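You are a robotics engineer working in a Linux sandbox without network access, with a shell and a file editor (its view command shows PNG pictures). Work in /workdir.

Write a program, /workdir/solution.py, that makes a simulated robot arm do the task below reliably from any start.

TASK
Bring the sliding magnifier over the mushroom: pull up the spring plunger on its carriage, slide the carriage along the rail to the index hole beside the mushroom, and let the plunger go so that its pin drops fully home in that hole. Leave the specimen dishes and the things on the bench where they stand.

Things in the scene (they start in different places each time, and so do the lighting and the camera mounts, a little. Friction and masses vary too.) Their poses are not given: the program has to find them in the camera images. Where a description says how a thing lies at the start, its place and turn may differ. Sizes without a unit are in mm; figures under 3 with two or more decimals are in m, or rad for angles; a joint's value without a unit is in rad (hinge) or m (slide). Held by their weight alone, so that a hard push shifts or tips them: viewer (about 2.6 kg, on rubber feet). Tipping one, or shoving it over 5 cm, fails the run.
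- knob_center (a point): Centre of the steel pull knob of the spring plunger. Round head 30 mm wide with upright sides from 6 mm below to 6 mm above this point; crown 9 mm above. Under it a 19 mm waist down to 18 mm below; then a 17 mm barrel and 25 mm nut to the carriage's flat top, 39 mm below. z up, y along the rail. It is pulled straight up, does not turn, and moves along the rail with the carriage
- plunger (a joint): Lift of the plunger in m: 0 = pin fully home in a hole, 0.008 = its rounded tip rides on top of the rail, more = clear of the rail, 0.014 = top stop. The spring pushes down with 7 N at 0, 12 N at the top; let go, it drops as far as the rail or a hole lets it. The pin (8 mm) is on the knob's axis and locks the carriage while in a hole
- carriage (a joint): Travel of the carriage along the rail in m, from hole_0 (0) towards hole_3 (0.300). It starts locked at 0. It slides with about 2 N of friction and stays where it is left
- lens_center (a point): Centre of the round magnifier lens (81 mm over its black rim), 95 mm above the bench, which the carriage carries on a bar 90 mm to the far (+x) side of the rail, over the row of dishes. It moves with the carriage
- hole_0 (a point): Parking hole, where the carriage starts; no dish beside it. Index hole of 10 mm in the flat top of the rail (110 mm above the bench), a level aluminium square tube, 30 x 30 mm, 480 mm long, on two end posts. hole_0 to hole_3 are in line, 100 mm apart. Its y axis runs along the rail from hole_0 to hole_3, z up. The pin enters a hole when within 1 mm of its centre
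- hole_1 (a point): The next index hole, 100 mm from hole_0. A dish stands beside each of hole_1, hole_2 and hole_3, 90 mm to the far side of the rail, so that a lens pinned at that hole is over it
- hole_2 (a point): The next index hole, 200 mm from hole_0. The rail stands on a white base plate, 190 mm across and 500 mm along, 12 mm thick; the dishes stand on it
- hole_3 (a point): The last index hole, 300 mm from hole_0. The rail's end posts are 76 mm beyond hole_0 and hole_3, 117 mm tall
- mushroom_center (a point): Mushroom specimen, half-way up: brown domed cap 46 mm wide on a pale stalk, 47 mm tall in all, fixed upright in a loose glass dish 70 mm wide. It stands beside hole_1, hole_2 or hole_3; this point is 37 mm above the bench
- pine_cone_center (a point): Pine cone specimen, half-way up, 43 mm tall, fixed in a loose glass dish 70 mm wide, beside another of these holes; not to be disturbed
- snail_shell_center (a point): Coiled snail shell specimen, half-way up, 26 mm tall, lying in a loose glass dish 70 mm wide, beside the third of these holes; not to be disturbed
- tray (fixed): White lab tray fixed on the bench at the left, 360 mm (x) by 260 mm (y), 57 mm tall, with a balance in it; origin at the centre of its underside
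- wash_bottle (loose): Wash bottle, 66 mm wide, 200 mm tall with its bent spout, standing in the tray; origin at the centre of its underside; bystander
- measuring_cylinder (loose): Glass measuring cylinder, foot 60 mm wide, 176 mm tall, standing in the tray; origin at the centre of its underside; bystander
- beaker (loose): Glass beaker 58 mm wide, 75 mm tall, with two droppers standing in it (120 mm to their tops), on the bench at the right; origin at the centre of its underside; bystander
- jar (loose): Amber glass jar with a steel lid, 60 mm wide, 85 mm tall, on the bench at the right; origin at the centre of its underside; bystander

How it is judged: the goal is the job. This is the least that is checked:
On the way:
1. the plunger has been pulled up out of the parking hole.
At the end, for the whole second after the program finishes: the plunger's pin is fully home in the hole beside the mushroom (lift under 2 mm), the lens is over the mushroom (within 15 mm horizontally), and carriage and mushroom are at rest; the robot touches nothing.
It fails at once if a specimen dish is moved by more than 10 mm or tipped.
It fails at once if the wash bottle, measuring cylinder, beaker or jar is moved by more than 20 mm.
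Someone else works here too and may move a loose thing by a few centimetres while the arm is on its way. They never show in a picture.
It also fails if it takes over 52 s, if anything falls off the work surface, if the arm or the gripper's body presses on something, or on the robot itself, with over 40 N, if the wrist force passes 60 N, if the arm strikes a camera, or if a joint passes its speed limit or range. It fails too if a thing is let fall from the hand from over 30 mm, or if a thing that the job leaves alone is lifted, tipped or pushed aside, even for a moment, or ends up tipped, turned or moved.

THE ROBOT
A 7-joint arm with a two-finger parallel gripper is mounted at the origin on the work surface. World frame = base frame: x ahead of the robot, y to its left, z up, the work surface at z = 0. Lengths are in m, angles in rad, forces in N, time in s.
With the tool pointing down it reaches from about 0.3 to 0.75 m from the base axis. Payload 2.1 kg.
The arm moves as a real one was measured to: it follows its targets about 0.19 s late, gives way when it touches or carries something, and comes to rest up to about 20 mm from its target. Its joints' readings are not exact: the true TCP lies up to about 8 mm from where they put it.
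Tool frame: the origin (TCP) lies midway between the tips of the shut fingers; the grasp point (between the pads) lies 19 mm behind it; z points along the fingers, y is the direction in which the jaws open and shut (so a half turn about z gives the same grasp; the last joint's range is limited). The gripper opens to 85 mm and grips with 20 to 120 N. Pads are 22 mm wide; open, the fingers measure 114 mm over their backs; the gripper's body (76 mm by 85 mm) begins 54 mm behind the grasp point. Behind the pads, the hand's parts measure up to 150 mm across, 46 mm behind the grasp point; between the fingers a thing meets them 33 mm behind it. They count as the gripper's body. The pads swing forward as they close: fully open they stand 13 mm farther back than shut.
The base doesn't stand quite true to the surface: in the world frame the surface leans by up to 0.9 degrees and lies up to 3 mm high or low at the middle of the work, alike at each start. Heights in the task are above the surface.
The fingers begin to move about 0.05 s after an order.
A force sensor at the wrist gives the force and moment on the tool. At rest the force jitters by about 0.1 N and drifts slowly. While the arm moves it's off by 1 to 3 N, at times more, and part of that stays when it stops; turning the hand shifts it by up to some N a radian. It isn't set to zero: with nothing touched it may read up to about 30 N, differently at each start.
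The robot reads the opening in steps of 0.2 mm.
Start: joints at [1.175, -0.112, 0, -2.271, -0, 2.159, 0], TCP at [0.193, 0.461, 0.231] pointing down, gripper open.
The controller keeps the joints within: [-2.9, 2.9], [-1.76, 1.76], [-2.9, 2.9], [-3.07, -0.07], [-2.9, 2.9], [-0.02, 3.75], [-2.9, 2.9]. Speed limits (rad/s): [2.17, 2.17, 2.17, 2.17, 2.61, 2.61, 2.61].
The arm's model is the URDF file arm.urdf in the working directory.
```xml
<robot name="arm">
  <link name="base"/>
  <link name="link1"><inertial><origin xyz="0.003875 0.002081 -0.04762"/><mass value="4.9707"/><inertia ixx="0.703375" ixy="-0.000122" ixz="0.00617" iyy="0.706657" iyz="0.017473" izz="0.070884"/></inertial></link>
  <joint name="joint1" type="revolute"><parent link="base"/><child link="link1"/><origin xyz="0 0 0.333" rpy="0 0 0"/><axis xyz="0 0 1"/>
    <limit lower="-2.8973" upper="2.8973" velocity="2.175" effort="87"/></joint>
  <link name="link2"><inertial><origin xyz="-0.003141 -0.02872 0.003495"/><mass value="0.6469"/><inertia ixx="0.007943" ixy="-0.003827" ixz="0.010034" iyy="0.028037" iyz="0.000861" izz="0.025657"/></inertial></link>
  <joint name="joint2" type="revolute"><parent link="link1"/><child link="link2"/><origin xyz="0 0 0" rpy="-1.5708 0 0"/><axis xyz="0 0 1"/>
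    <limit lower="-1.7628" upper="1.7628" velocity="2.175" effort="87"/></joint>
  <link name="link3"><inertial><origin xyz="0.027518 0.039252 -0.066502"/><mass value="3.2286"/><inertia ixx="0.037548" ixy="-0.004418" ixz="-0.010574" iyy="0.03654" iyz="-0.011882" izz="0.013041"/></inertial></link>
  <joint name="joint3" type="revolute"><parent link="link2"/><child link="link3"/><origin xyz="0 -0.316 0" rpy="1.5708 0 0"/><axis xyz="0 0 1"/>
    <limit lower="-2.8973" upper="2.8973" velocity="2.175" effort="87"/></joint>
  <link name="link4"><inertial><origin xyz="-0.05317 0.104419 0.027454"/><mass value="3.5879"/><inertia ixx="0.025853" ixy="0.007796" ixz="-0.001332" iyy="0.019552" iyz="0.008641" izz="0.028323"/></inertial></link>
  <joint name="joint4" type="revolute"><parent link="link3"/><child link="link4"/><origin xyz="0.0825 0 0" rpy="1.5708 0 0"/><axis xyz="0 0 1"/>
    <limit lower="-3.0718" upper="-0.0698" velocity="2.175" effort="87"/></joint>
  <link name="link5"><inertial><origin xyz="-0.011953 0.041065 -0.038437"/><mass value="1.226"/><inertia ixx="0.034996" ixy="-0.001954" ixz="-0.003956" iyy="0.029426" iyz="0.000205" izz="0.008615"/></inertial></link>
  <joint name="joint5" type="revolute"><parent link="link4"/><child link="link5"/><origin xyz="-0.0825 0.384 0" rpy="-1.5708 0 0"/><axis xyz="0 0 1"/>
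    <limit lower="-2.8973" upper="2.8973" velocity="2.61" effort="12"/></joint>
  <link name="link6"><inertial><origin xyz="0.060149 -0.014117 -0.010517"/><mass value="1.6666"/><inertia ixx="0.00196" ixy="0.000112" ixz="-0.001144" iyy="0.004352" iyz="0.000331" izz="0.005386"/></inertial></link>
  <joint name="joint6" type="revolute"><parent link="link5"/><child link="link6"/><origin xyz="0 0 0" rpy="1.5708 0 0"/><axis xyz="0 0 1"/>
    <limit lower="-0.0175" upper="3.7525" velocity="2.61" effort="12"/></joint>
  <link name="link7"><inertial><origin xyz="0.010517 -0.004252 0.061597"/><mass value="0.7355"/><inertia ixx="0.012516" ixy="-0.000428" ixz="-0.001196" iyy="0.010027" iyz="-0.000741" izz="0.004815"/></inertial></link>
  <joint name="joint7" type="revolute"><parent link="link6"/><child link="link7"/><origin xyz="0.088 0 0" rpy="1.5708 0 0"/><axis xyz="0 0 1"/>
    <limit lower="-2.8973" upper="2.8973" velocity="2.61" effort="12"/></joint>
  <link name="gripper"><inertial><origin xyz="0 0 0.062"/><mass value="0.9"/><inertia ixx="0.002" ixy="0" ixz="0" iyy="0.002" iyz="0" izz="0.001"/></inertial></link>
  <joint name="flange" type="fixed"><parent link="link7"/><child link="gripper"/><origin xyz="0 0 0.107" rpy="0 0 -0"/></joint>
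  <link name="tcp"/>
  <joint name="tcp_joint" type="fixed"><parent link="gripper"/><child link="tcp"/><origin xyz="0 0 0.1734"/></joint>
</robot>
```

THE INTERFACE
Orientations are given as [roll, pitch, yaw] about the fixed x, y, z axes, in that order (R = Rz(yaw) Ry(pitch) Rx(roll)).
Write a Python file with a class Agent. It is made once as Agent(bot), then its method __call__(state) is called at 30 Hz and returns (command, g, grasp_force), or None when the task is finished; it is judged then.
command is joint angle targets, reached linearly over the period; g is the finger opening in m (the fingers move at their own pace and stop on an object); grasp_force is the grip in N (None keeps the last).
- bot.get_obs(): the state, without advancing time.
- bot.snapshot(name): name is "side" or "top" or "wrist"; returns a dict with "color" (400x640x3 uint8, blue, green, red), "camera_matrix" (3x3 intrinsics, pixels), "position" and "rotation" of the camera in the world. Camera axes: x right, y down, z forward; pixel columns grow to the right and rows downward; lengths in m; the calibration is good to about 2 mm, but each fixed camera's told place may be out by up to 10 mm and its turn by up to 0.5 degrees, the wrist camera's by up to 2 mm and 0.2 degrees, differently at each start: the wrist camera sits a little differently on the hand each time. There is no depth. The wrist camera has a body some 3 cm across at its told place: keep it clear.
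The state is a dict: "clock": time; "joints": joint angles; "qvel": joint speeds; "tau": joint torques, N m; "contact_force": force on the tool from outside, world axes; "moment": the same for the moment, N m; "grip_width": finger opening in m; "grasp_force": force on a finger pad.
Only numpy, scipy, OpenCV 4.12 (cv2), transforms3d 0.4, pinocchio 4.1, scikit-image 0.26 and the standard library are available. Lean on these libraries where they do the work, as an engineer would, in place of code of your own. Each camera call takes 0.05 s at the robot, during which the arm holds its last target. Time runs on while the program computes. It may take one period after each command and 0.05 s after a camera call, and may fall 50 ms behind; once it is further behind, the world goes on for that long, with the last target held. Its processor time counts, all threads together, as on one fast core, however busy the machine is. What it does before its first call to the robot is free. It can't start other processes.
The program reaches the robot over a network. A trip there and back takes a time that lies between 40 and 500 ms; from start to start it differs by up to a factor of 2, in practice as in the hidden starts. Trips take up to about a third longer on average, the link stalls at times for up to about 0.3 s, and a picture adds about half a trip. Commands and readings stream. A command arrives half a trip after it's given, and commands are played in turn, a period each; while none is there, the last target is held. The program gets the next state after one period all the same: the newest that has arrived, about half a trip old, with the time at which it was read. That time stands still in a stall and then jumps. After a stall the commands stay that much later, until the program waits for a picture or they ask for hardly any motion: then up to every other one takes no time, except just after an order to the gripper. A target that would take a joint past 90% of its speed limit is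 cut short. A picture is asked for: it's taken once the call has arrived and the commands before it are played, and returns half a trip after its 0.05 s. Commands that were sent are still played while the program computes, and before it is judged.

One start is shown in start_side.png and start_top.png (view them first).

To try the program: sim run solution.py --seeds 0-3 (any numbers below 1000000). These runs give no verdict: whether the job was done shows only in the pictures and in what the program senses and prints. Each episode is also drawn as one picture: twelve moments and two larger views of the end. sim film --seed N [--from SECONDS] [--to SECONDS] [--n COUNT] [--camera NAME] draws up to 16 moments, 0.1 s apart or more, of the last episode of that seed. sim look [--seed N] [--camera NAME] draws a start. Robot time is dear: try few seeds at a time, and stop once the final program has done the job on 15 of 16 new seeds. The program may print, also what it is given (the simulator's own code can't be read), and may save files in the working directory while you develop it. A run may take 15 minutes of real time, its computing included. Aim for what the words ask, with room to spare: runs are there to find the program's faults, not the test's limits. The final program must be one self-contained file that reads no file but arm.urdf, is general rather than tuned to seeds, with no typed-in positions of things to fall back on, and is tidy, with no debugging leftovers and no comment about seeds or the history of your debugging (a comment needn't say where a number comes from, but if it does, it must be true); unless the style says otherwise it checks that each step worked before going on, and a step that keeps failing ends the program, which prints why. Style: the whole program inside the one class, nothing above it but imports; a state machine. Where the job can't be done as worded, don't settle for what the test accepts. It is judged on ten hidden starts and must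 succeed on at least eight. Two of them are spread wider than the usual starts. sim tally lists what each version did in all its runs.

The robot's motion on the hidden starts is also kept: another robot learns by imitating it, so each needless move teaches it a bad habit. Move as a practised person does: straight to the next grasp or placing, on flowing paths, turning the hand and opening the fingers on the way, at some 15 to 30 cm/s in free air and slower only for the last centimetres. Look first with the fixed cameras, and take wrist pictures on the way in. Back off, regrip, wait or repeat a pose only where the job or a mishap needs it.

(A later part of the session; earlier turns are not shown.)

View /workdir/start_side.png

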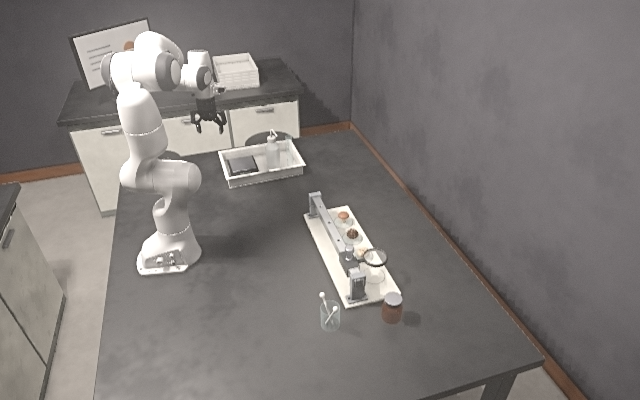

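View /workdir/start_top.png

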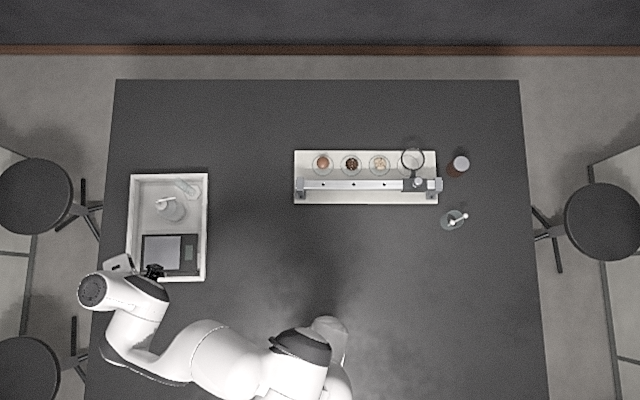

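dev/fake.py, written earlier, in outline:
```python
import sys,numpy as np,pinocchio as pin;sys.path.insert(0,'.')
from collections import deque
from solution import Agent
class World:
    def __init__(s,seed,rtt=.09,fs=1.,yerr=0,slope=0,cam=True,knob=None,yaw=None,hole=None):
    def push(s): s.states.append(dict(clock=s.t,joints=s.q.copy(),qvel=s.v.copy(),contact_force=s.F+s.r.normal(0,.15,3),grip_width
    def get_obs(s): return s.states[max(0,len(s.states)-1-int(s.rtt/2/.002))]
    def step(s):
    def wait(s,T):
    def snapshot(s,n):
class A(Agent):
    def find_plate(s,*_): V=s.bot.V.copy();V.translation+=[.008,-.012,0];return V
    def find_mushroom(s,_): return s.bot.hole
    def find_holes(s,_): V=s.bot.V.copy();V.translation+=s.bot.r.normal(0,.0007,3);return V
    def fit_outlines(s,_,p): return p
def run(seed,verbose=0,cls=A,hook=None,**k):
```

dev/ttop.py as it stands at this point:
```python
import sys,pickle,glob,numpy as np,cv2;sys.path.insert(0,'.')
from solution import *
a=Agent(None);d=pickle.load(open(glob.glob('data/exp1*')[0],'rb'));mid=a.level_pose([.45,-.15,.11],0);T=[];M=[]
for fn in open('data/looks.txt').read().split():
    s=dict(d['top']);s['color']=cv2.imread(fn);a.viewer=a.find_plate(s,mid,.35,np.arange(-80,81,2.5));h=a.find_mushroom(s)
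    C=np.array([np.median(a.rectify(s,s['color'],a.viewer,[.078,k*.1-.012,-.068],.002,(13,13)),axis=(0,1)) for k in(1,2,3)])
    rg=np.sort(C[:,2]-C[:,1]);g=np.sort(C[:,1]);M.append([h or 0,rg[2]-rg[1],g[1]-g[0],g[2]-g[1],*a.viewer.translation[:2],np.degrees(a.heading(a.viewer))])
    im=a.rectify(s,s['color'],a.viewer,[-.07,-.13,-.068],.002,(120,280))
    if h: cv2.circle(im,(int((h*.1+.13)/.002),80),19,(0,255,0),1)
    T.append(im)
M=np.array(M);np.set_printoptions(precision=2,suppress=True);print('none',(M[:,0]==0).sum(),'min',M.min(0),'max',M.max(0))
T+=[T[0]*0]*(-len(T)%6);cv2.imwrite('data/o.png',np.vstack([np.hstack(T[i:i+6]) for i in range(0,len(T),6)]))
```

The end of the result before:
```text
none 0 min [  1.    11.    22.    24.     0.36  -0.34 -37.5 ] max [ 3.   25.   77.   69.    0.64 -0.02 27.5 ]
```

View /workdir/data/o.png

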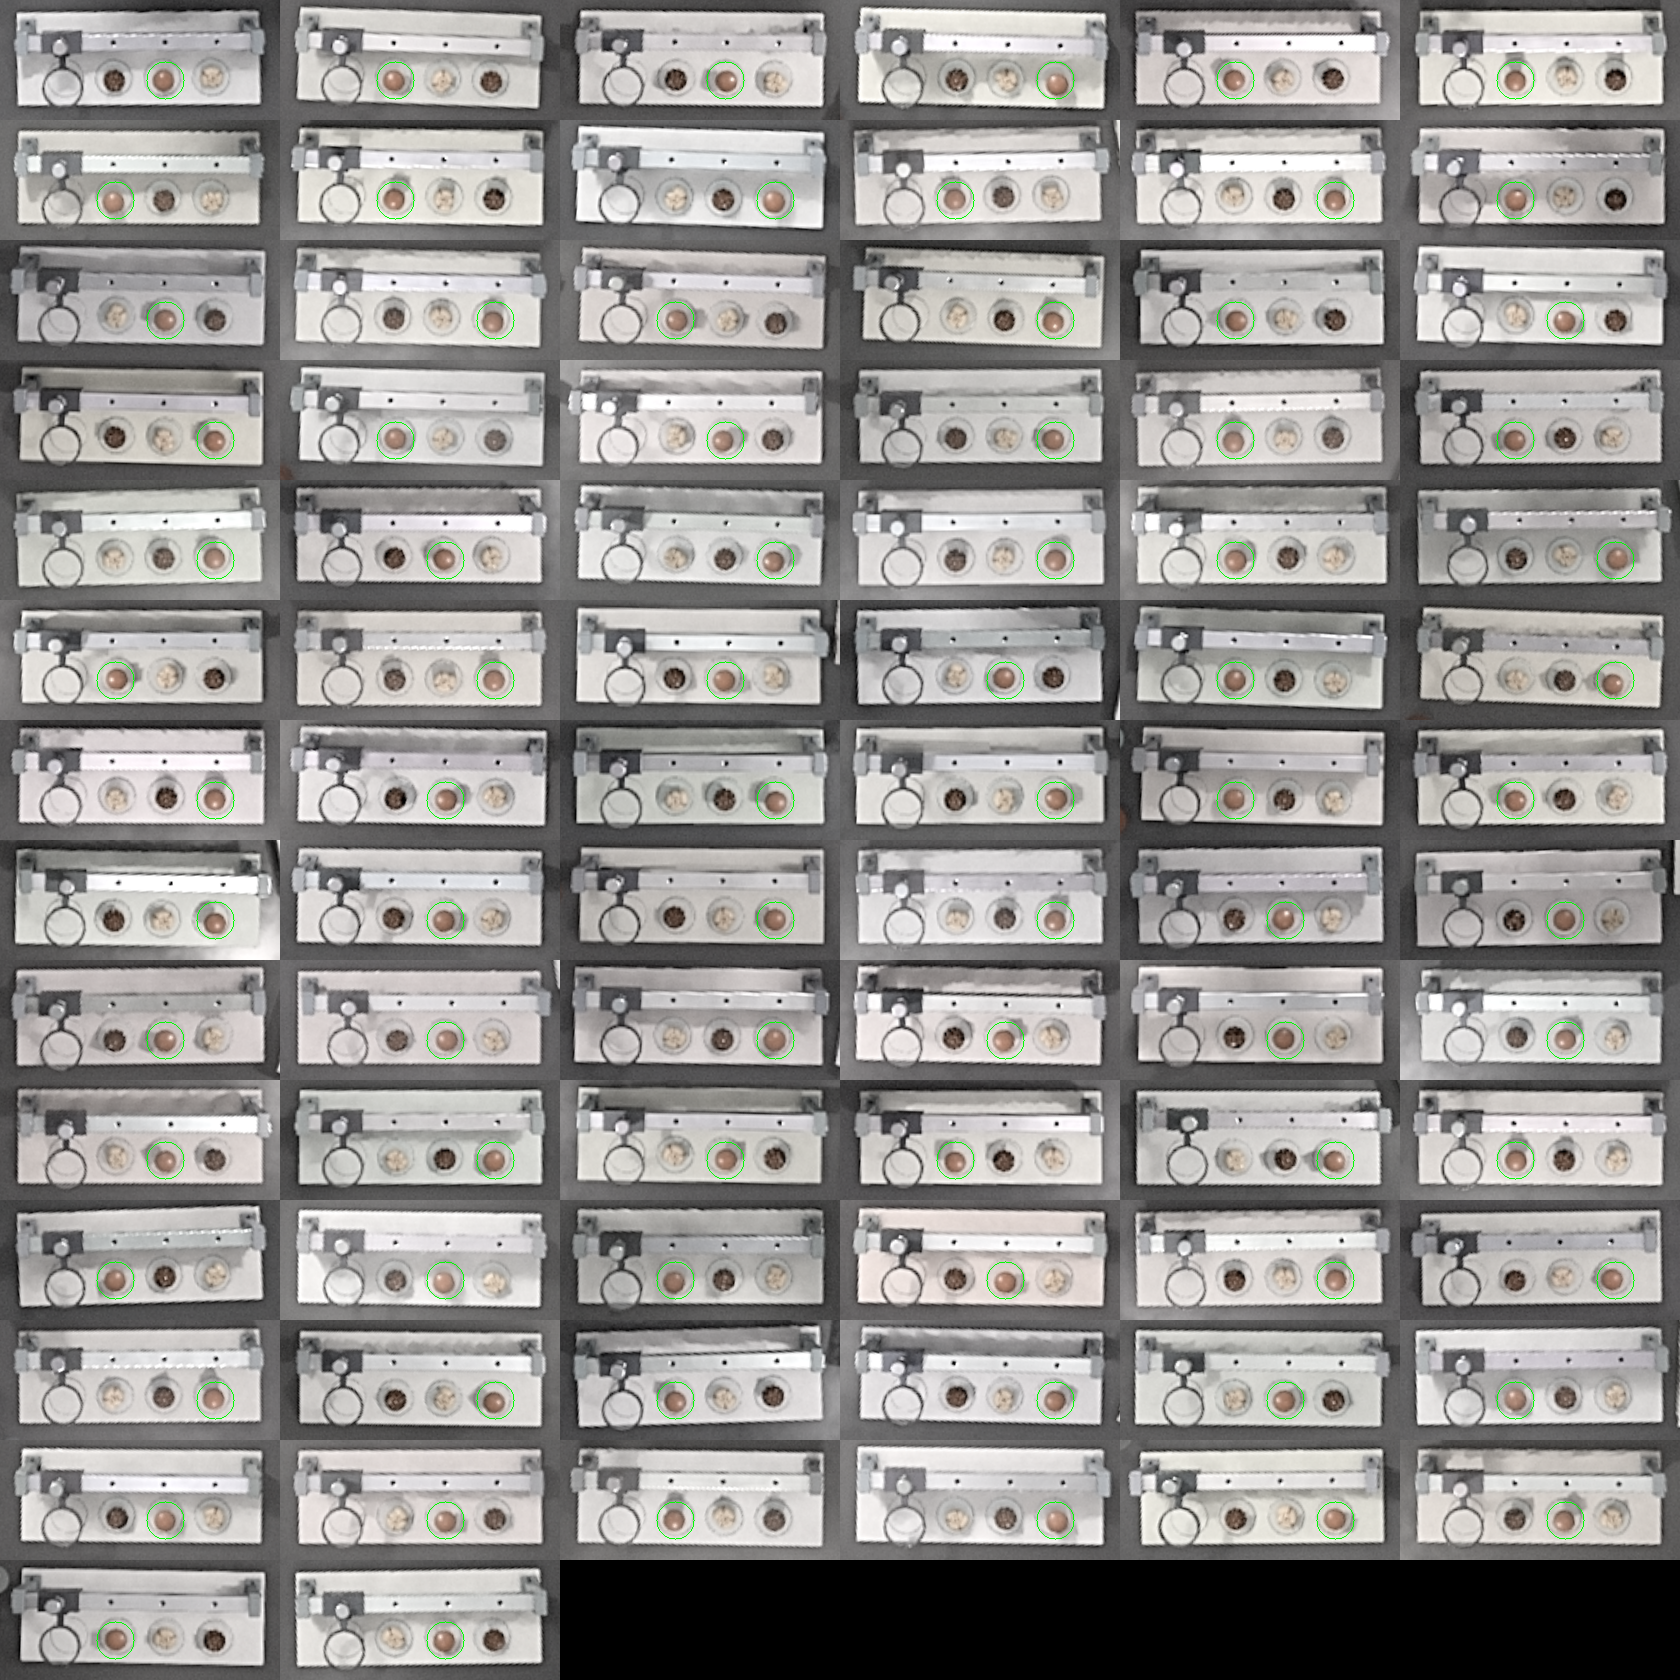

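```bash
cd /workdir; cat > dev/wide.py <<'E'
from fake import *
import io,contextlib,multiprocessing as mp
C=[(.72,-.2,.6),(.72,.1,-.8),(.42,-.2,-.9),(.42,.12,.7),(.42,0,0),(.7,-.25,0),(.45,.15,-.8),(.45,-.25,.8)]
def job(i):
    x,y,yaw=C[i];Q=[]
    def h(w,a):
        if w.t==0: w.V=Agent.level_pose([x,y,.012],yaw);w.V.translation=w.V.act(-Agent.PLATE_CENTRE)
        if w.queue: Q.append(np.r_[w.queue[-1][1],w.v])
    b=io.StringIO()
    with contextlib.redirect_stdout(b): run(i,hook=h,hole=3,yerr=.003,slope=.007)
    Q=np.array(Q);return '== %s\n'%(C[i],)+b.getvalue()+'   q %s %s vmax %s\n'%(Q[:,:7].min(0),Q[:,:7].max(0),abs(Q[:,7:]).max(0))
with mp.get_context('fork').Pool(4) as p:print(''.join(p.map(job,range(len(C)),1)))
E
OMP_NUM_THREADS=1 python dev/wide.py | grep -v "stands beside" | sed 's/{.*}//'; sed -n 1,275p solution.py; awk 'length>100' solution.py
```

```text
== (0.72, -0.2, 0.6)
Try 1 failed in state descend: the hand does not reach the knob.
Try 2 failed in state descend: the hand does not reach the knob.
Try 3 failed in state descend: the hand does not reach the knob.
Giving up: the hand does not reach the knob.
0  t 19.6 hole 3 y 0.0 lift 0.0 slide lift 0.0..0.0 F [0. 0. 0.] [0. 0. 0.]
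   q [-0.4 -0.4  0.  -2.5 -0.   1.2 -1.1] [ 1.2  1.8  0.   0.7  0.   2.2 -0. ] vmax [0.7 2.1 0.  4.  0.  1.9 0.5]
== (0.72, 0.1, -0.8)
Try 1 failed in state seat: the pin did not drop into its hole.
Try 2 failed in state seat: the pin did not drop into its hole.
Try 3 failed in state seat: the pin did not drop into its hole.
Giving up: the pin did not drop into its hole.
1  t 30.4 hole 3 y 270.2 lift 7.3 slide lift 8.1..13.0 F [ -1.1 -10.5 -11.6] [ 9.7 10.1  7. ]
   q [ 0.  -0.2  0.  -2.4 -0.   1.4  0. ] [1.2 1.6 0.  0.3 0.  2.3 1.1] vmax [0.6 1.9 0.  3.4 0.  1.5 0.6]
== (0.42, -0.2, -0.9)
The pin is home in hole_3 and the hand is clear.
2  t 10.2 hole 3 y 305.7 lift -0.4 slide lift 10.1..12.9 F [ -5.   -7.1 -11.6] [3.  0.4 3.2]
   q [-0.8 -0.9  0.  -2.8 -0.   1.9  0. ] [ 1.2  0.1  0.  -2.2  0.   2.4  0.8] vmax [1.  0.8 0.  0.7 0.  0.5 0.6]
== (0.42, 0.12, 0.7)
The pin is home in hole_3 and the hand is clear.
3  t 10.1 hole 3 y 305.6 lift -0.9 slide lift 10.0..13.0 F [-10.9 -27.9 -11.6] [ 2.4  2.4 23.1]
   q [-0.1 -0.6  0.  -2.9 -0.   2.1 -0.8] [ 1.2 -0.   0.  -2.3  0.   2.4 -0. ] vmax [0.7 0.6 0.  0.5 0.2 0.6 0.5]
== (0.42, 0, 0)
The pin is home in hole_3 and the hand is clear.
4  t 10.0 hole 3 y 305.7 lift -0.7 slide lift 10.6..12.8 F [ -5.5 -25.3 -11.6] [ 2.5  0.9 10.3]
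   q [-0.4 -0.7  0.  -2.8 -0.   2.  -0.4] [ 1.2 -0.1  0.  -2.3  0.   2.5  0.4] vmax [0.9 0.7 0.  0.6 0.2 0.6 0.4]
== (0.7, -0.25, 0)
The pin is home in hole_3 and the hand is clear.
5  t 11.4 hole 3 y 305.5 lift -0.7 slide lift 10.4..12.9 F [ -6.5  -8.4 -11.6] [ 1.3 13.1 13.8]
   q [-0.6 -0.5  0.  -2.6 -0.   1.8 -0.6] [ 1.2  0.8  0.  -1.   0.   2.2  0. ] vmax [0.7 0.8 0.  1.2 0.  0.4 0.3]
== (0.45, 0.15, -0.8)
The pin is home in hole_3 and the hand is clear.
6  t 9.0 hole 3 y 305.7 lift -0.3 slide lift 10.0..13.0 F [ -2.4  -7.4 -11.6] [2.6 2.  3.5]
   q [ 0.2 -0.7  0.  -2.9 -0.   2.1  0. ] [ 1.2  0.3  0.  -1.9  0.   2.4  1.3] vmax [0.7 0.6 0.  0.5 0.  0.4 1.3]
== (0.45, -0.25, 0.8)
The pin is home in hole_3 and the hand is clear.
7  t 11.1 hole 3 y 305.2 lift -0.9 slide lift 10.0..12.8 F [ -3.6  -8.9 -11.6] [ 1.9 13.1 19.3]
   q [-0.7 -0.7  0.  -2.9 -0.   2.  -1.5] [ 1.2  0.4  0.  -1.7  0.   2.5 -0. ] vmax [0.9 0.7 0.  0.8 0.  0.6 0.7]

from collections import deque
from itertools import permutations

import cv2
import numpy as np
import pinocchio as pin
from scipy.ndimage import gaussian_filter1d, map_coordinates
from scipy.optimize import least_squares
from skimage.feature import peak_local_max


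class Agent:
    """Brings the magnifier over the mushroom by the knob of its spring plunger.

    States: survey > approach > align > descend > grip > pull > slide > feel > seat > release >
    withdraw. After a failed step the hand lets go and withdraws, and the job is tried again.
    Each state has a begin_ and a run_ method; both return the next state, or None to stay.

    Paths are laid out in the viewer's frame: origin at hole_0 on the top of the rail, y along
    the rail, x towards the dishes, z up. The jaws close along the rail.
    """

    DT = 1 / 30
    MAX_TRIES = 3

    # The viewer, in its own frame.
    RAIL_HEIGHT = 0.110
    HOLE_PITCH, HOLE_RADIUS = 0.100, 0.005
    PLATE_CENTRE, PLATE_SIZE = np.array([0.050, 0.150, -0.098]), np.array([0.190, 0.500])
    DISH_X, SPECIMEN_Z = 0.090, -0.068
    KNOB_Z, KNOB_WIDTH = 0.044, 0.030
    RIDING_LIFT = 0.008
    SPRING = ([0, 0.001, 0.014], [0, 8, 12.6])  # lift, and the pull that holds the plunger there
    DRAG = ([0.004, 0.009], [3.6, 2.4])  # lift, and the push that slides the carriage
    MAX_PUSH = 7  # much more along the rail would shift the viewer

    # The hand's way through that frame.
    LOOK = np.array([-0.010, 0.080, 0.135])
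    HOVER_Z = 0.080
    GRASP_Z = KNOB_Z - 0.014
    CARRY_LIFT = 0.0118  # between the rail and the top stop: a hard pull would raise the viewer
    OPEN, AJAR, GRIP_FORCE = 0.085, 0.058, 45

    # The arm's impedance, friction and standing torque, matched to its logged motion.
    JOINT_K, FLANGE_K = np.diag([40, 30, 50, 25, 35, 25, 10]), np.diag([400] * 3 + [15] * 3)
    JOINT_D, FLANGE_D = np.diag([4, 6, 5, 5, 3, 2, 1]), np.diag([37] * 3 + [2] * 3)
    ROTOR_INERTIA = np.array([0.1, 0.2, 0.1, 0.07, 0.05, 0.06, 0.03])
    FRICTION = np.array([1.0, 0.78, 0, 0.96, 0, 0.7, 0.53])
    STANDING_TORQUE = np.array([-0.37, -0.8, 0.3, 1.03, 0, -0.05, 0.03])
    SHOULDER_FRICTION, SHOULDER_SAG = 0.015, 0.036  # more of each, per N m of gravity on joint 2
    DRIVEN = [0, 1, 3, 5, 6]  # joints 3 and 5 are not needed with the hand pointing down
    SMOOTHING = np.hanning(16)[1:-1] / np.hanning(16).sum()

    def __init__(self, bot):
        self.bot = bot
        self.model = pin.buildModelFromUrdf("arm.urdf")
        self.data = self.model.createData()
        self.tcp_id = self.model.getFrameId("tcp")
        self.flange_id = self.model.getFrameId("gripper")
        self.state = None
        self.tries = 0
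        self.trouble = None
        self.travel = 0.0
        self.on_rail = False
        self.holding = False
        self.opening = self.OPEN
        self.forces = deque(maxlen=3)
        self.force_zero = np.zeros(3)

    def __call__(self, obs):
        self.obs = obs
        self.tcp = self.tcp_pose(obs["joints"])
        self.forces.append(obs["contact_force"])
        following = getattr(self, "run_" + self.state)() if self.state else "survey"
        while following and following != "done":
            self.state, self.elapsed = following, 0.0
            following = getattr(self, "begin_" + following)()
        if following == "done":
            return None
        self.elapsed += self.DT
        return self.servo(self.advance()), self.opening, self.GRIP_FORCE

    # ------------------------------------------------------------------ states

    def begin_survey(self):
        """Searches all that the arm can reach ahead of it for the viewer, then its dishes."""
        middle = self.level_pose([0.45, -self.PLATE_CENTRE[1], self.RAIL_HEIGHT], 0)
        for _ in range(self.MAX_TRIES):
            shot = self.bot.snapshot("top")
            self.viewer = self.find_plate(shot, middle, 0.35, np.arange(-80, 81, 2.5))
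            self.hole = self.viewer and self.find_mushroom(shot)
            if self.hole:
                print(f"The mushroom stands beside hole_{self.hole}.")
                self.goal = self.hole * self.HOLE_PITCH
                self.start_servo()
                return "approach"
        print("Giving up: the top camera does not show the viewer and its mushroom.")
        return "done"

    def begin_approach(self):
        self.sighted = False
        crest = (self.lead[:3] + self.LOOK) / 2 + [0, 0, 0.015]
        self.follow((crest, 0.28, 0.4 * self.lead[3]), (self.LOOK, 0.28),
                    ([0, 0, self.HOVER_Z], 0.15))

    def run_approach(self):
        if np.linalg.norm(self.local(self.reference[:3]) - self.LOOK) < 0.025 or not self.legs:
            self.sighted = self.look() is not None
            return "align"

    def begin_align(self):
        self.follow(([0, 0, self.HOVER_Z], 0.13), ([0, 0, self.HOVER_Z - 0.02], 0.07))

    def run_align(self):
        if self.local(self.reference[:3])[2] > self.HOVER_Z + 0.004:
            return None
        shift = self.look()
        if shift is None and not (self.sighted and self.tries):
            return self.retry("the wrist camera does not show the viewer")
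        if shift and shift > 0.02:
            return self.retry("the knob is not where it was seen before")
        return "descend"

    def begin_descend(self):
        self.zero_force()
        self.opening = self.AJAR
        self.follow((self.grasp_point, 0.07))

    def run_descend(self):
        if np.linalg.norm(self.force) > 8:
            return self.retry("the fingers met something on the way down")
        miss = self.hand - self.grasp_point
        if np.hypot(*miss[:2]) < (0.003 if self.rested < 0.6 else 0.006) and abs(miss[2]) < 0.007:
            return "grip"
        if self.rested > 2:
            return self.retry("the hand does not reach the knob")

    def begin_grip(self):
        self.opening = 0.0

    def run_grip(self):
        if self.obs["grip_width"] > self.KNOB_WIDTH + 0.018:
            self.zero_force()
        if self.knob_in_hand and self.obs["grasp_force"] > 0.5 * self.GRIP_FORCE:
            return "pull"
        if self.elapsed > 1.5:
            return self.retry("the fingers did not close on the knob")

    def begin_pull(self):
        # The gripped knob places the viewer better than the camera does.
        self.viewer.translation += self.viewer.rotation @ (self.hand - self.grasp_point)
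        self.holding = True
        self.halt()
        self.follow(([0, self.travel, self.GRASP_Z + self.CARRY_LIFT], 0.06))

    def run_pull(self):
        if not self.knob_in_hand:
            return self.retry("the knob slipped out of the fingers")
        if self.pull > 16 or self.elapsed > 3:
            return self.retry("the plunger does not come up")
        if self.lift > self.RIDING_LIFT - 0.001 and self.pull > 6 and not self.legs:
            return "slide"

    def begin_slide(self):
        end = self.goal - 0.002
        stops = np.minimum([self.travel + 0.006, max(end - 0.011, self.travel), end], end)
        self.follow(*[([0, y, self.GRASP_Z + self.CARRY_LIFT], speed)
                      for y, speed in zip(stops, (0.05, 0.15, 0.05))])

    def run_slide(self):
        if not self.knob_in_hand:
            return self.retry("the knob slipped out of the fingers")
        if abs(self.force[1]) > self.MAX_PUSH:
            return self.retry("the carriage is stuck")
        self.follow_rail()
        if not self.legs:
            return "feel"

    def begin_feel(self):
        """Eases the pin down at the hole's near edge and carries on until it drops."""
        self.carried_pull = self.pull
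        self.rail_lift = None
        z = self.GRASP_Z + 0.0015
        self.follow(([0, self.goal + 0.001, z], 0.045), ([0, self.goal + 0.020, z], 0.014),
                    ([0, self.goal - 0.020, z], 0.014))

    def run_feel(self):
        if not self.knob_in_hand:
            return self.retry("the knob slipped out of the fingers")
        if self.rail_lift is None and self.pull < self.carried_pull - 4:
            self.rail_lift = self.lift
        dropping = self.lift < max(self.RIDING_LIFT, self.rail_lift or 0) - 0.0018
        if dropping or abs(self.force[1]) > self.MAX_PUSH or self.rested > 0.5:
            return "seat"
        self.follow_rail()

    def begin_seat(self):
        """Stops pushing sideways and gives way to the spring."""
        self.halt(height=self.lead[2])
        self.follow(([*self.lead[:2], self.GRASP_Z - 0.0015], 0.06))

    def run_seat(self):
        sunk = self.lift < self.RIDING_LIFT - 0.003 and abs(self.hand[1] - self.goal) < 0.025
        if sunk and (self.pull < 3 or self.rested > 0.5):
            self.trouble = None
            return "release"
        if self.rested > 0.8:
            self.note_carriage()
            return self.retry("the pin did not drop into its hole", "pull")

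    def begin_release(self):
        if self.holding:
            self.note_carriage()
        self.holding = False
        self.opening = self.OPEN
        self.halt()

    def run_release(self):
        if self.obs["grip_width"] > self.KNOB_WIDTH and self.obs["grasp_force"] < 5:
            return "withdraw"
        if self.elapsed > 2:
            print("Giving up: the fingers do not open.")
            return "done"

    def begin_withdraw(self):
        self.follow(([*self.lead[:2], max(self.lead[2], self.HOVER_Z + 0.015)], 0.18))

    def run_withdraw(self):
        if self.rested < 0:
            return None
        if self.hand[2] < self.HOVER_Z - 0.015:
            if self.rested < 2:
                return None
            print("Giving up: the hand does not come clear of the knob.")
        elif self.trouble is None:
            print(f"The pin is home in hole_{self.hole} and the hand is clear.")
        elif self.tries >= self.MAX_TRIES:
            print(f"Giving up: {self.trouble}.")
        else:
            return "descend" if self.travel else "approach"
        return "done"

    # ------------------------------------------------------------------ helpers of the states

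    def retry(self, reason, following="release"):
        self.tries += 1
        self.trouble = reason
        print(f"Try {self.tries} failed in state {self.state}: {reason}.")
        return following if self.tries < self.MAX_TRIES else "release"

    def note_carriage(self):
        """Remembers where the carriage is left, and whether its pin will rest on the rail."""
        self.travel = self.hand[1] if self.hand[1] > 0.006 else 0.0
        off_hole = abs(self.travel - self.HOLE_PITCH * round(self.travel / self.HOLE_PITCH))
        self.on_rail = off_hole > 0.007 or self.state == "seat"

    def follow_rail(self):
        """Shifts the path to where the rail guides the hand, so as not to lean on it."""
        self.viewer.translation += 0.15 * self.hand[0] * self.viewer.rotation[:, 0]

    def look(self):
        """Corrects the viewer's pose from a wrist picture; returns its shift, None if unseen."""
        shot = self.bot.snapshot("wrist")
        for _ in range(2):  # the hand has coasted on along the path meanwhile
            self.servo(self.advance())
        seen = self.locate(shot)
        if not seen:
            return None
        shift = np.linalg.norm(seen.translation - self.viewer.translation)
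        self.viewer = self.level_pose(seen.translation, self.heading(seen))
        return shift

    def zero_force(self):
        self.force_zero = np.mean(self.forces, axis=0)
```

```bash
cd /workdir; cat >> dev/ttop.py <<'E'
y=np.radians(M[:,6]);h0=M[:,4:6];h3=h0+.3*np.c_[-np.sin(y),np.cos(y)]
print(np.sort(np.linalg.norm(h0,axis=1))[[0,1,-2,-1]],np.sort(np.linalg.norm(h3,axis=1))[[0,1,-2,-1]])
E
python dev/ttop.py; sed -i 's/^C=.*/C=[(.68,-.2,.5),(.69,.1,-.7),(.71,-.15,.4),(.72,.12,-.4)]/' dev/wide.py; sed -i "s/return '== %s\\\\n'%(C\[i\],)/V=Agent.level_pose([x,y,.012],yaw);return '== r %.3f %.3f\\\\n'%tuple(np.linalg.norm(V.act(np.array([-.05,k,0]))[:2]) for k in(-.15,.15))/" dev/wide.py; OMP_NUM_THREADS=1 python dev/wide.py | grep -v "stands beside" | sed 's/{.*}//'
```

```text
none 0 min [  1.    11.    22.    24.     0.36  -0.34 -37.5 ] max [ 3.   25.   77.   69.    0.64 -0.02 27.5 ]
[0.43 0.45 0.65 0.68] [0.44 0.44 0.67 0.69]
== r 0.792 0.572
The pin is home in hole_3 and the hand is clear.
0  t 11.3 hole 3 y 304.7 lift -0.6 slide lift 10.8..13.6 F [ -5.1 -47.  -11.9] [ 3.7 13.3 14.4]
   q [-0.5 -0.4  0.  -2.6 -0.   1.6 -1. ] [ 1.2  1.1  0.  -0.5  0.   2.3 -0. ] vmax [0.7 0.8 0.  1.3 0.2 0.5 0.4]
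== r 0.555 0.788
The pin is home in hole_3 and the hand is clear.
1  t 9.7 hole 3 y 305.6 lift -0.1 slide lift 10.4..13.2 F [ -3.9  -5.3 -11.7] [2.  1.7 4. ]
   q [ 0.  -0.3  0.  -2.4 -0.   1.6  0. ] [ 1.2  1.2  0.  -0.4  0.   2.4  1. ] vmax [0.6 0.6 0.  1.  0.  0.7 0.5]
== r 0.785 0.606
The pin is home in hole_3 and the hand is clear.
2  t 11.1 hole 3 y 304.7 lift -0.7 slide lift 10.5..13.2 F [ -5.1 -11.1 -11.7] [ 3.4  2.  14.9]
   q [-0.4 -0.4  0.  -2.5 -0.   1.7 -0.8] [ 1.2  1.   0.  -0.7  0.   2.3 -0. ] vmax [0.7 0.8 0.  1.2 0.1 0.4 0.4]
== r 0.616 0.783
The pin is home in hole_3 and the hand is clear.
3  t 9.8 hole 3 y 305.7 lift -0.3 slide lift 10.5..13.1 F [ -4.7  -6.2 -11.7] [2.1 1.3 3.6]
   q [-0.  -0.2  0.  -2.4 -0.   1.6  0. ] [ 1.2  1.   0.  -0.6  0.   2.3  0.8] vmax [0.6 0.5 0.  0.8 0.  0.5 0.3]
```

```bash
cd /workdir; sim run solution.py --seeds 5000-5007 | tee data/final1.txt; sim film --seed 5000 --n 2 --camera side
```

```text
seed 5000: ran (10.17 s)
  peaks (forces smoothed over 0.04 s; joint_speed as a share of its limit): {'wrist_N': 12.17, 'joint_speed': 0.36}
  printed:
    The mushroom stands beside hole_1.
    The pin is home in hole_1 and the hand is clear.
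seed 5001: ran (11.21 s)
  peaks (forces smoothed over 0.04 s; joint_speed as a share of its limit): {'wrist_N': 12.22, 'joint_speed': 0.33}
  printed:
    The mushroom stands beside hole_1.
    The pin is home in hole_1 and the hand is clear.
seed 5002: ran (9.76 s)
  peaks (forces smoothed over 0.04 s; joint_speed as a share of its limit): {'wrist_N': 12.24, 'joint_speed': 0.3}
  printed:
    The mushroom stands beside hole_1.
    The pin is home in hole_1 and the hand is clear.
seed 5003: ran (9.8 s)
  peaks (forces smoothed over 0.04 s; joint_speed as a share of its limit): {'wrist_N': 12.43, 'joint_speed': 0.33}
  printed:
    The mushroom stands beside hole_1.
    The pin is home in hole_1 and the hand is clear.
seed 5004: ran (10.1 s)
  peaks (forces smoothed over 0.04 s; joint_speed as a share of its limit): {'wrist_N': 12.59, 'joint_speed': 0.36}
  printed:
    The mushroom stands beside hole_2.
    The pin is home in hole_2 and the hand is clear.
seed 5005: ran (9.84 s)
  peaks (forces smoothed over 0.04 s; joint_speed as a share of its limit): {'wrist_N': 12.32, 'joint_speed': 0.38}
  printed:
    The mushroom stands beside hole_1.
    The pin is home in hole_1 and the hand is clear.
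seed 5006: ran (10.99 s)
  peaks (forces smoothed over 0.04 s; joint_speed as a share of its limit): {'wrist_N': 12.41, 'joint_speed': 0.37}
  printed:
    The mushroom stands beside hole_2.
    The pin is home in hole_2 and the hand is clear.
seed 5007: ran (11.57 s)
  peaks (forces smoothed over 0.04 s; joint_speed as a share of its limit): {'wrist_N': 12.44, 'joint_speed': 0.35}
  printed:
    The mushroom stands beside hole_3.
    The pin is home in hole_3 and the hand is clear.
seed 5000 drawn, picture: /workdir/pics/film_28_5000.png
seed 5001 drawn, picture: /workdir/pics/film_28_5001.png
seed 5002 drawn, picture: /workdir/pics/film_28_5002.png
seed 5003 drawn, picture: /workdir/pics/film_28_5003.png
seed 5004 drawn, picture: /workdir/pics/film_28_5004.png
seed 5005 drawn, picture: /workdir/pics/film_28_5005.png
seed 5006 drawn, picture: /workdir/pics/film_28_5006.png
seed 5007 drawn, picture: /workdir/pics/film_28_5007.png
8 run
picture: /workdir/pics/part_0_5000.png
```

```bash
cd /workdir; cat > dev/final.py <<'E'
import cv2,glob,sys,subprocess,numpy as np
T=[]
for sd in sys.argv[1:]:
    f=cv2.imread(sorted(glob.glob(f'pics/film_*_{sd}.png'))[-1])
    p=subprocess.run(['sim','film','--seed',sd,'--n','2','--camera','side'],capture_output=True,text=True).stdout.split()[-1];p=cv2.imread(p)
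    if sd==sys.argv[1]:print(p.shape);cv2.imwrite('data/o2.png',p)
    w=p.shape[1]//(2 if p[:,p.shape[1]//2+5:].any() else 4);a,b=p[:,:w].astype(int),p[:,w:2*w].astype(int);h=a.shape[0]
    df=np.clip(128+2*(b-a),0,255).astype(np.uint8)[int(.33*h):int(.9*h),int(.3*w):int(.75*w)]
    T.append(np.hstack([f[780:1050,60:560],cv2.resize(df,(330,270),interpolation=cv2.INTER_CUBIC)]))
cv2.imwrite('data/o.png',np.vstack([np.hstack(T[i:i+2]) for i in range(0,len(T),2)]))
E
python dev/final.py $(seq 5000 5007)
```

View /workdir/data/o.png

```text
(450, 1200, 3)
```

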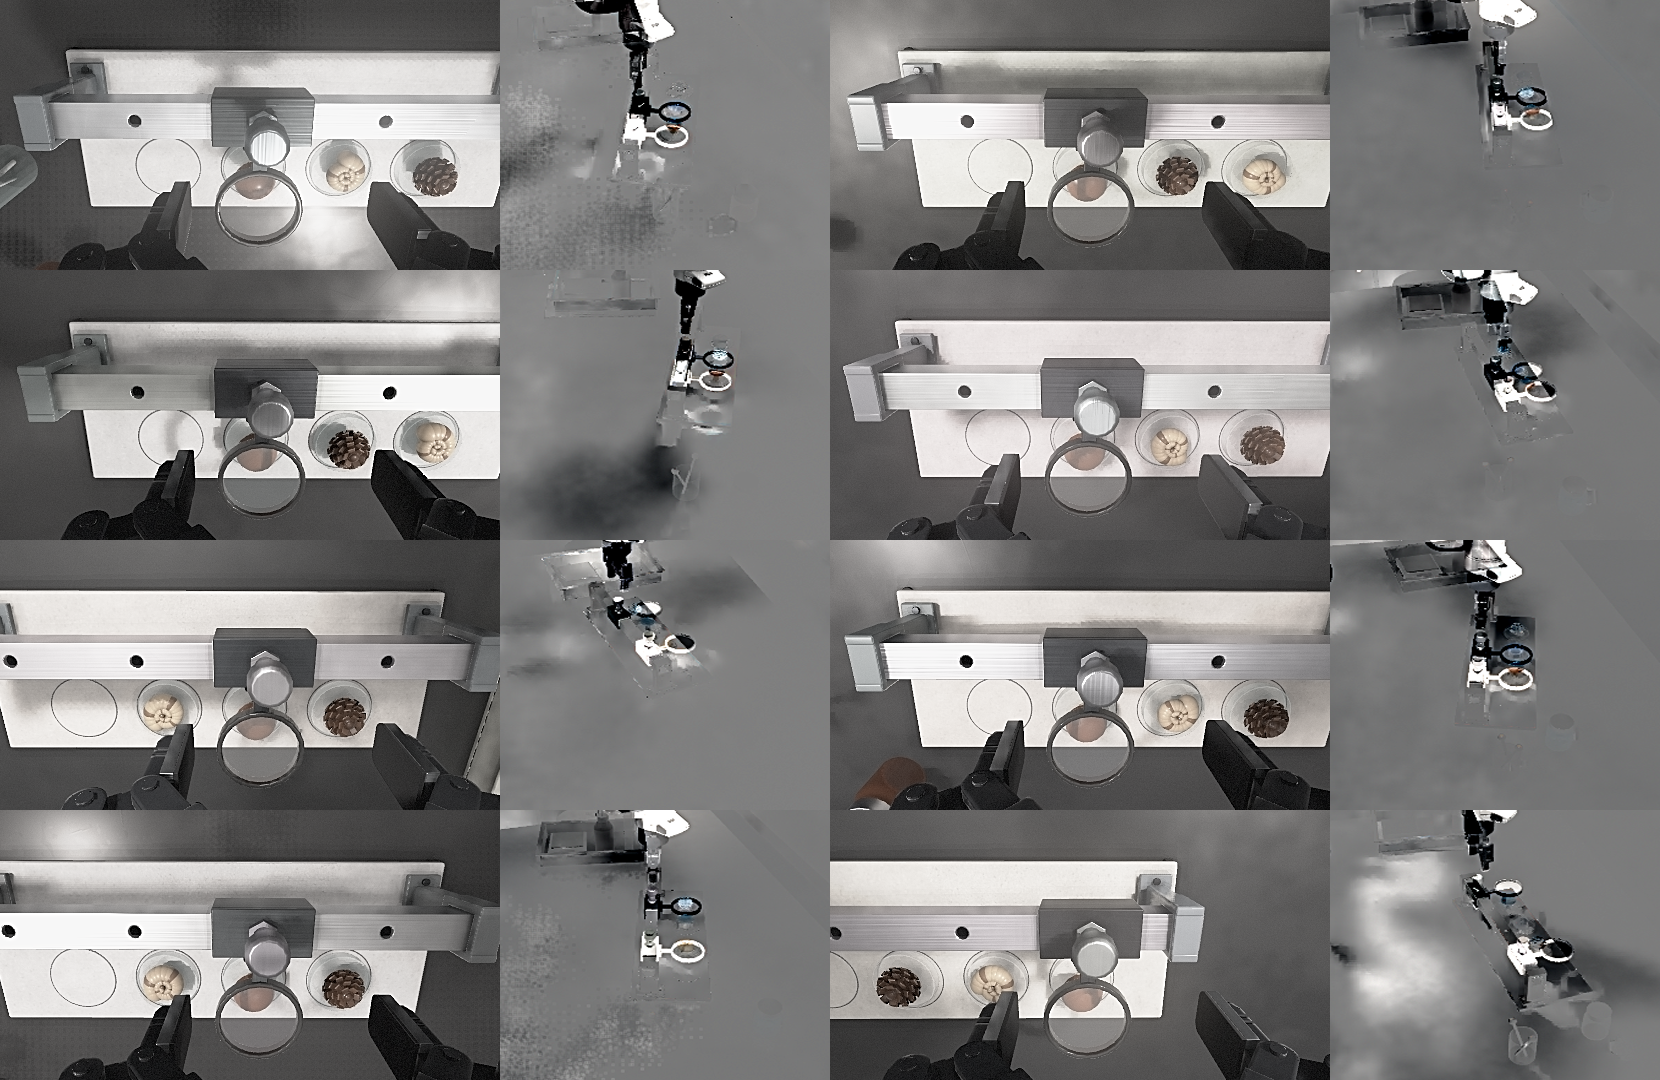

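```bash
cd /workdir; sim run solution.py --seeds 5008-5015 | grep -v drawn; python dev/final.py $(seq 5008 5015); sim tally
```

View /workdir/data/o.png

```text
seed 5008: ran (10.21 s)
  peaks (forces smoothed over 0.04 s; joint_speed as a share of its limit): {'wrist_N': 12.48, 'joint_speed': 0.38}
  printed:
    The mushroom stands beside hole_1.
    The pin is home in hole_1 and the hand is clear.
seed 5009: ran (10.91 s)
  peaks (forces smoothed over 0.04 s; joint_speed as a share of its limit): {'wrist_N': 12.45, 'joint_speed': 0.32}
  printed:
    The mushroom stands beside hole_3.
    The pin is home in hole_3 and the hand is clear.
seed 5010: ran (9.92 s)
  peaks (forces smoothed over 0.04 s; joint_speed as a share of its limit): {'wrist_N': 12.12, 'joint_speed': 0.32}
  printed:
    The mushroom stands beside hole_1.
    The pin is home in hole_1 and the hand is clear.
seed 5011: ran (10.96 s)
  peaks (forces smoothed over 0.04 s; joint_speed as a share of its limit): {'wrist_N': 12.44, 'joint_speed': 0.34}
  printed:
    The mushroom stands beside hole_2.
    The pin is home in hole_2 and the hand is clear.
seed 5012: ran (9.25 s)
  peaks (forces smoothed over 0.04 s; joint_speed as a share of its limit): {'wrist_N': 12.52, 'joint_speed': 0.3}
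  printed:
    The mushroom stands beside hole_1.
    The pin is home in hole_1 and the hand is clear.
seed 5013: ran (9.97 s)
  peaks (forces smoothed over 0.04 s; joint_speed as a share of its limit): {'wrist_N': 12.28, 'joint_speed': 0.33}
  printed:
    The mushroom stands beside hole_2.
    The pin is home in hole_2 and the hand is clear.
seed 5014: ran (9.97 s)
  peaks (forces smoothed over 0.04 s; joint_speed as a share of its limit): {'wrist_N': 12.13, 'joint_speed': 0.3}
  printed:
    The mushroom stands beside hole_1.
    The pin is home in hole_1 and the hand is clear.
seed 5015: ran (10.45 s)
  peaks (forces smoothed over 0.04 s; joint_speed as a share of its limit): {'wrist_N': 12.29, 'joint_speed': 0.34}
  printed:
    The mushroom stands beside hole_1.
    The pin is home in hole_1 and the hand is clear.
8 run
(450, 1200, 3)
version 1, dev/snap.py: 2 runs, on seeds 0-1; peak wrist force 0 N, highest fall 0 mm, largest shift of a thing to be left alone 0 mm
version 2, dev/exp1.py: 1 runs, on seeds 0; peak wrist force 2 N, highest fall 0 mm, largest shift of a thing to be left alone 0 mm
version 3, dev/logged.py: 1 runs, on seeds 0; peak wrist force 12 N, highest fall 0 mm, largest shift of a thing to be left alone 0 mm
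version 4, dev/logged.py: 4 runs, on seeds 0-3; peak wrist force 14 N, highest fall 0 mm, largest shift of a thing to be left alone 1 mm
version 5, dev/logged.py: 6 runs, on seeds 4-9; peak wrist force 12 N, highest fall 0 mm, largest shift of a thing to be left alone 6 mm
version 6, dev/logged.py: 6 runs, on seeds 6-7,10-13; peak wrist force 13 N, highest fall 0 mm, largest shift of a thing to be left alone 0 mm
version 7, solution.py as it stands: 16 runs, on seeds 5000-5015; peak wrist force 13 N, highest fall 0 mm, largest shift of a thing to be left alone 0 mm
```

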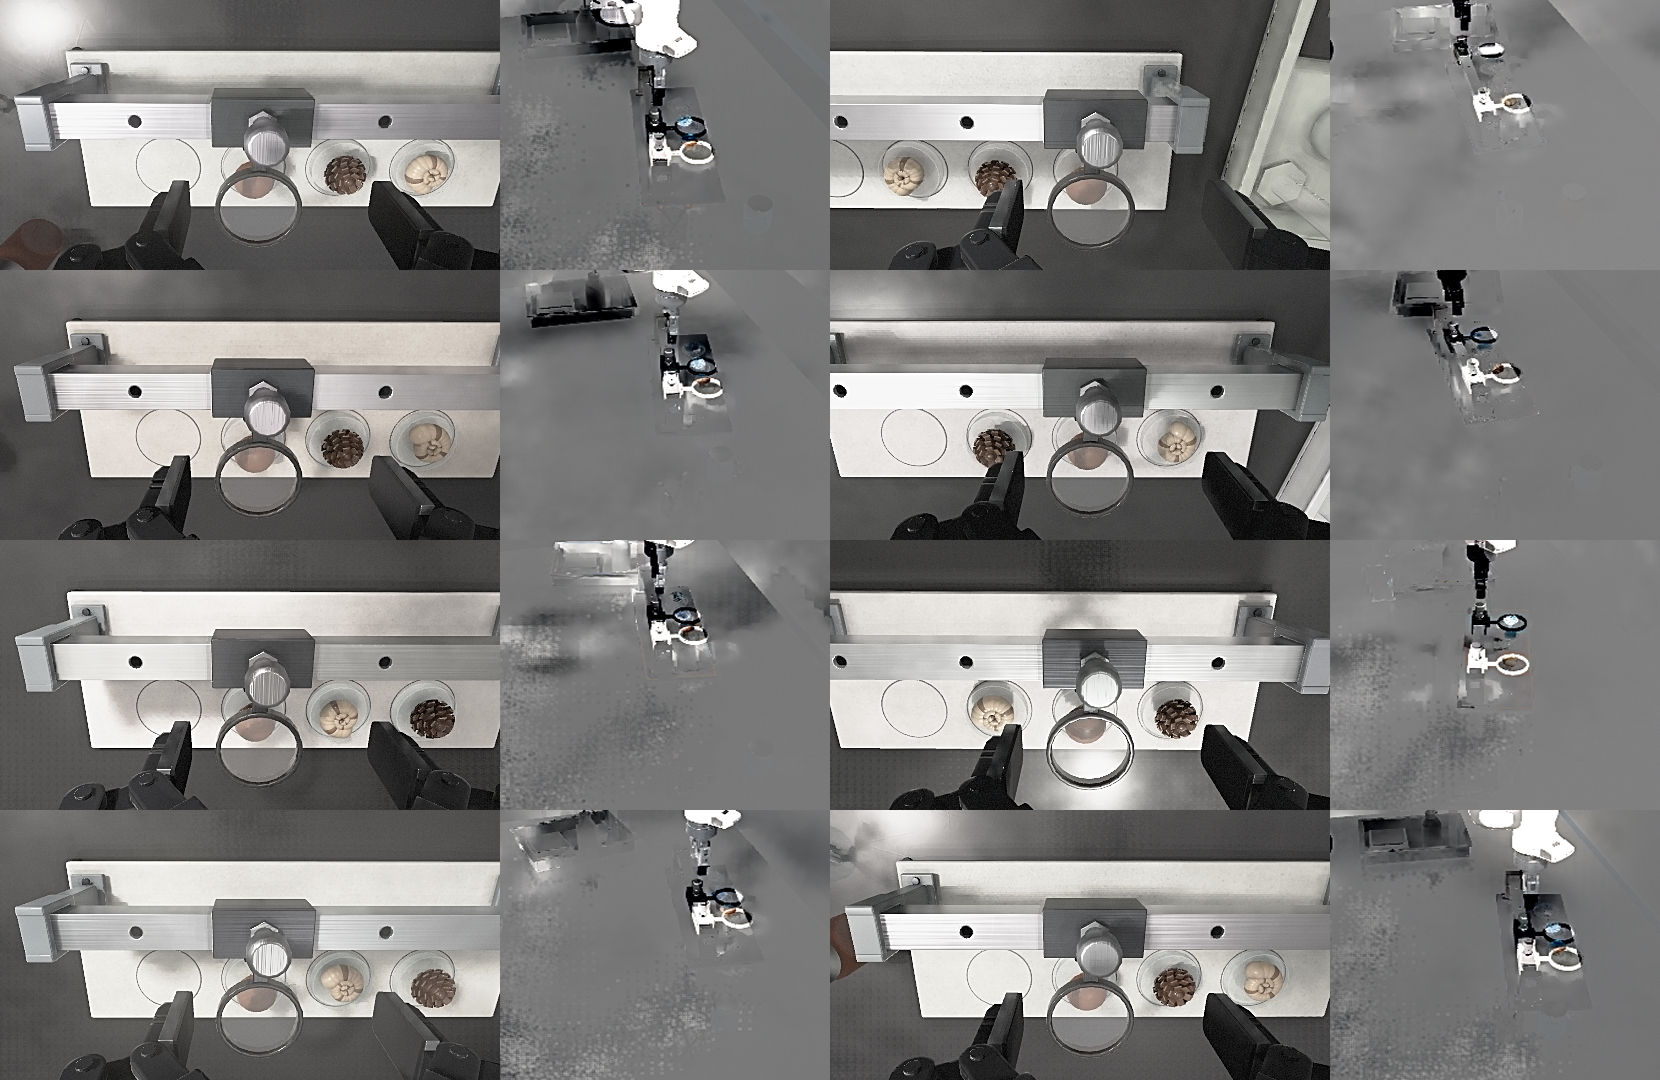

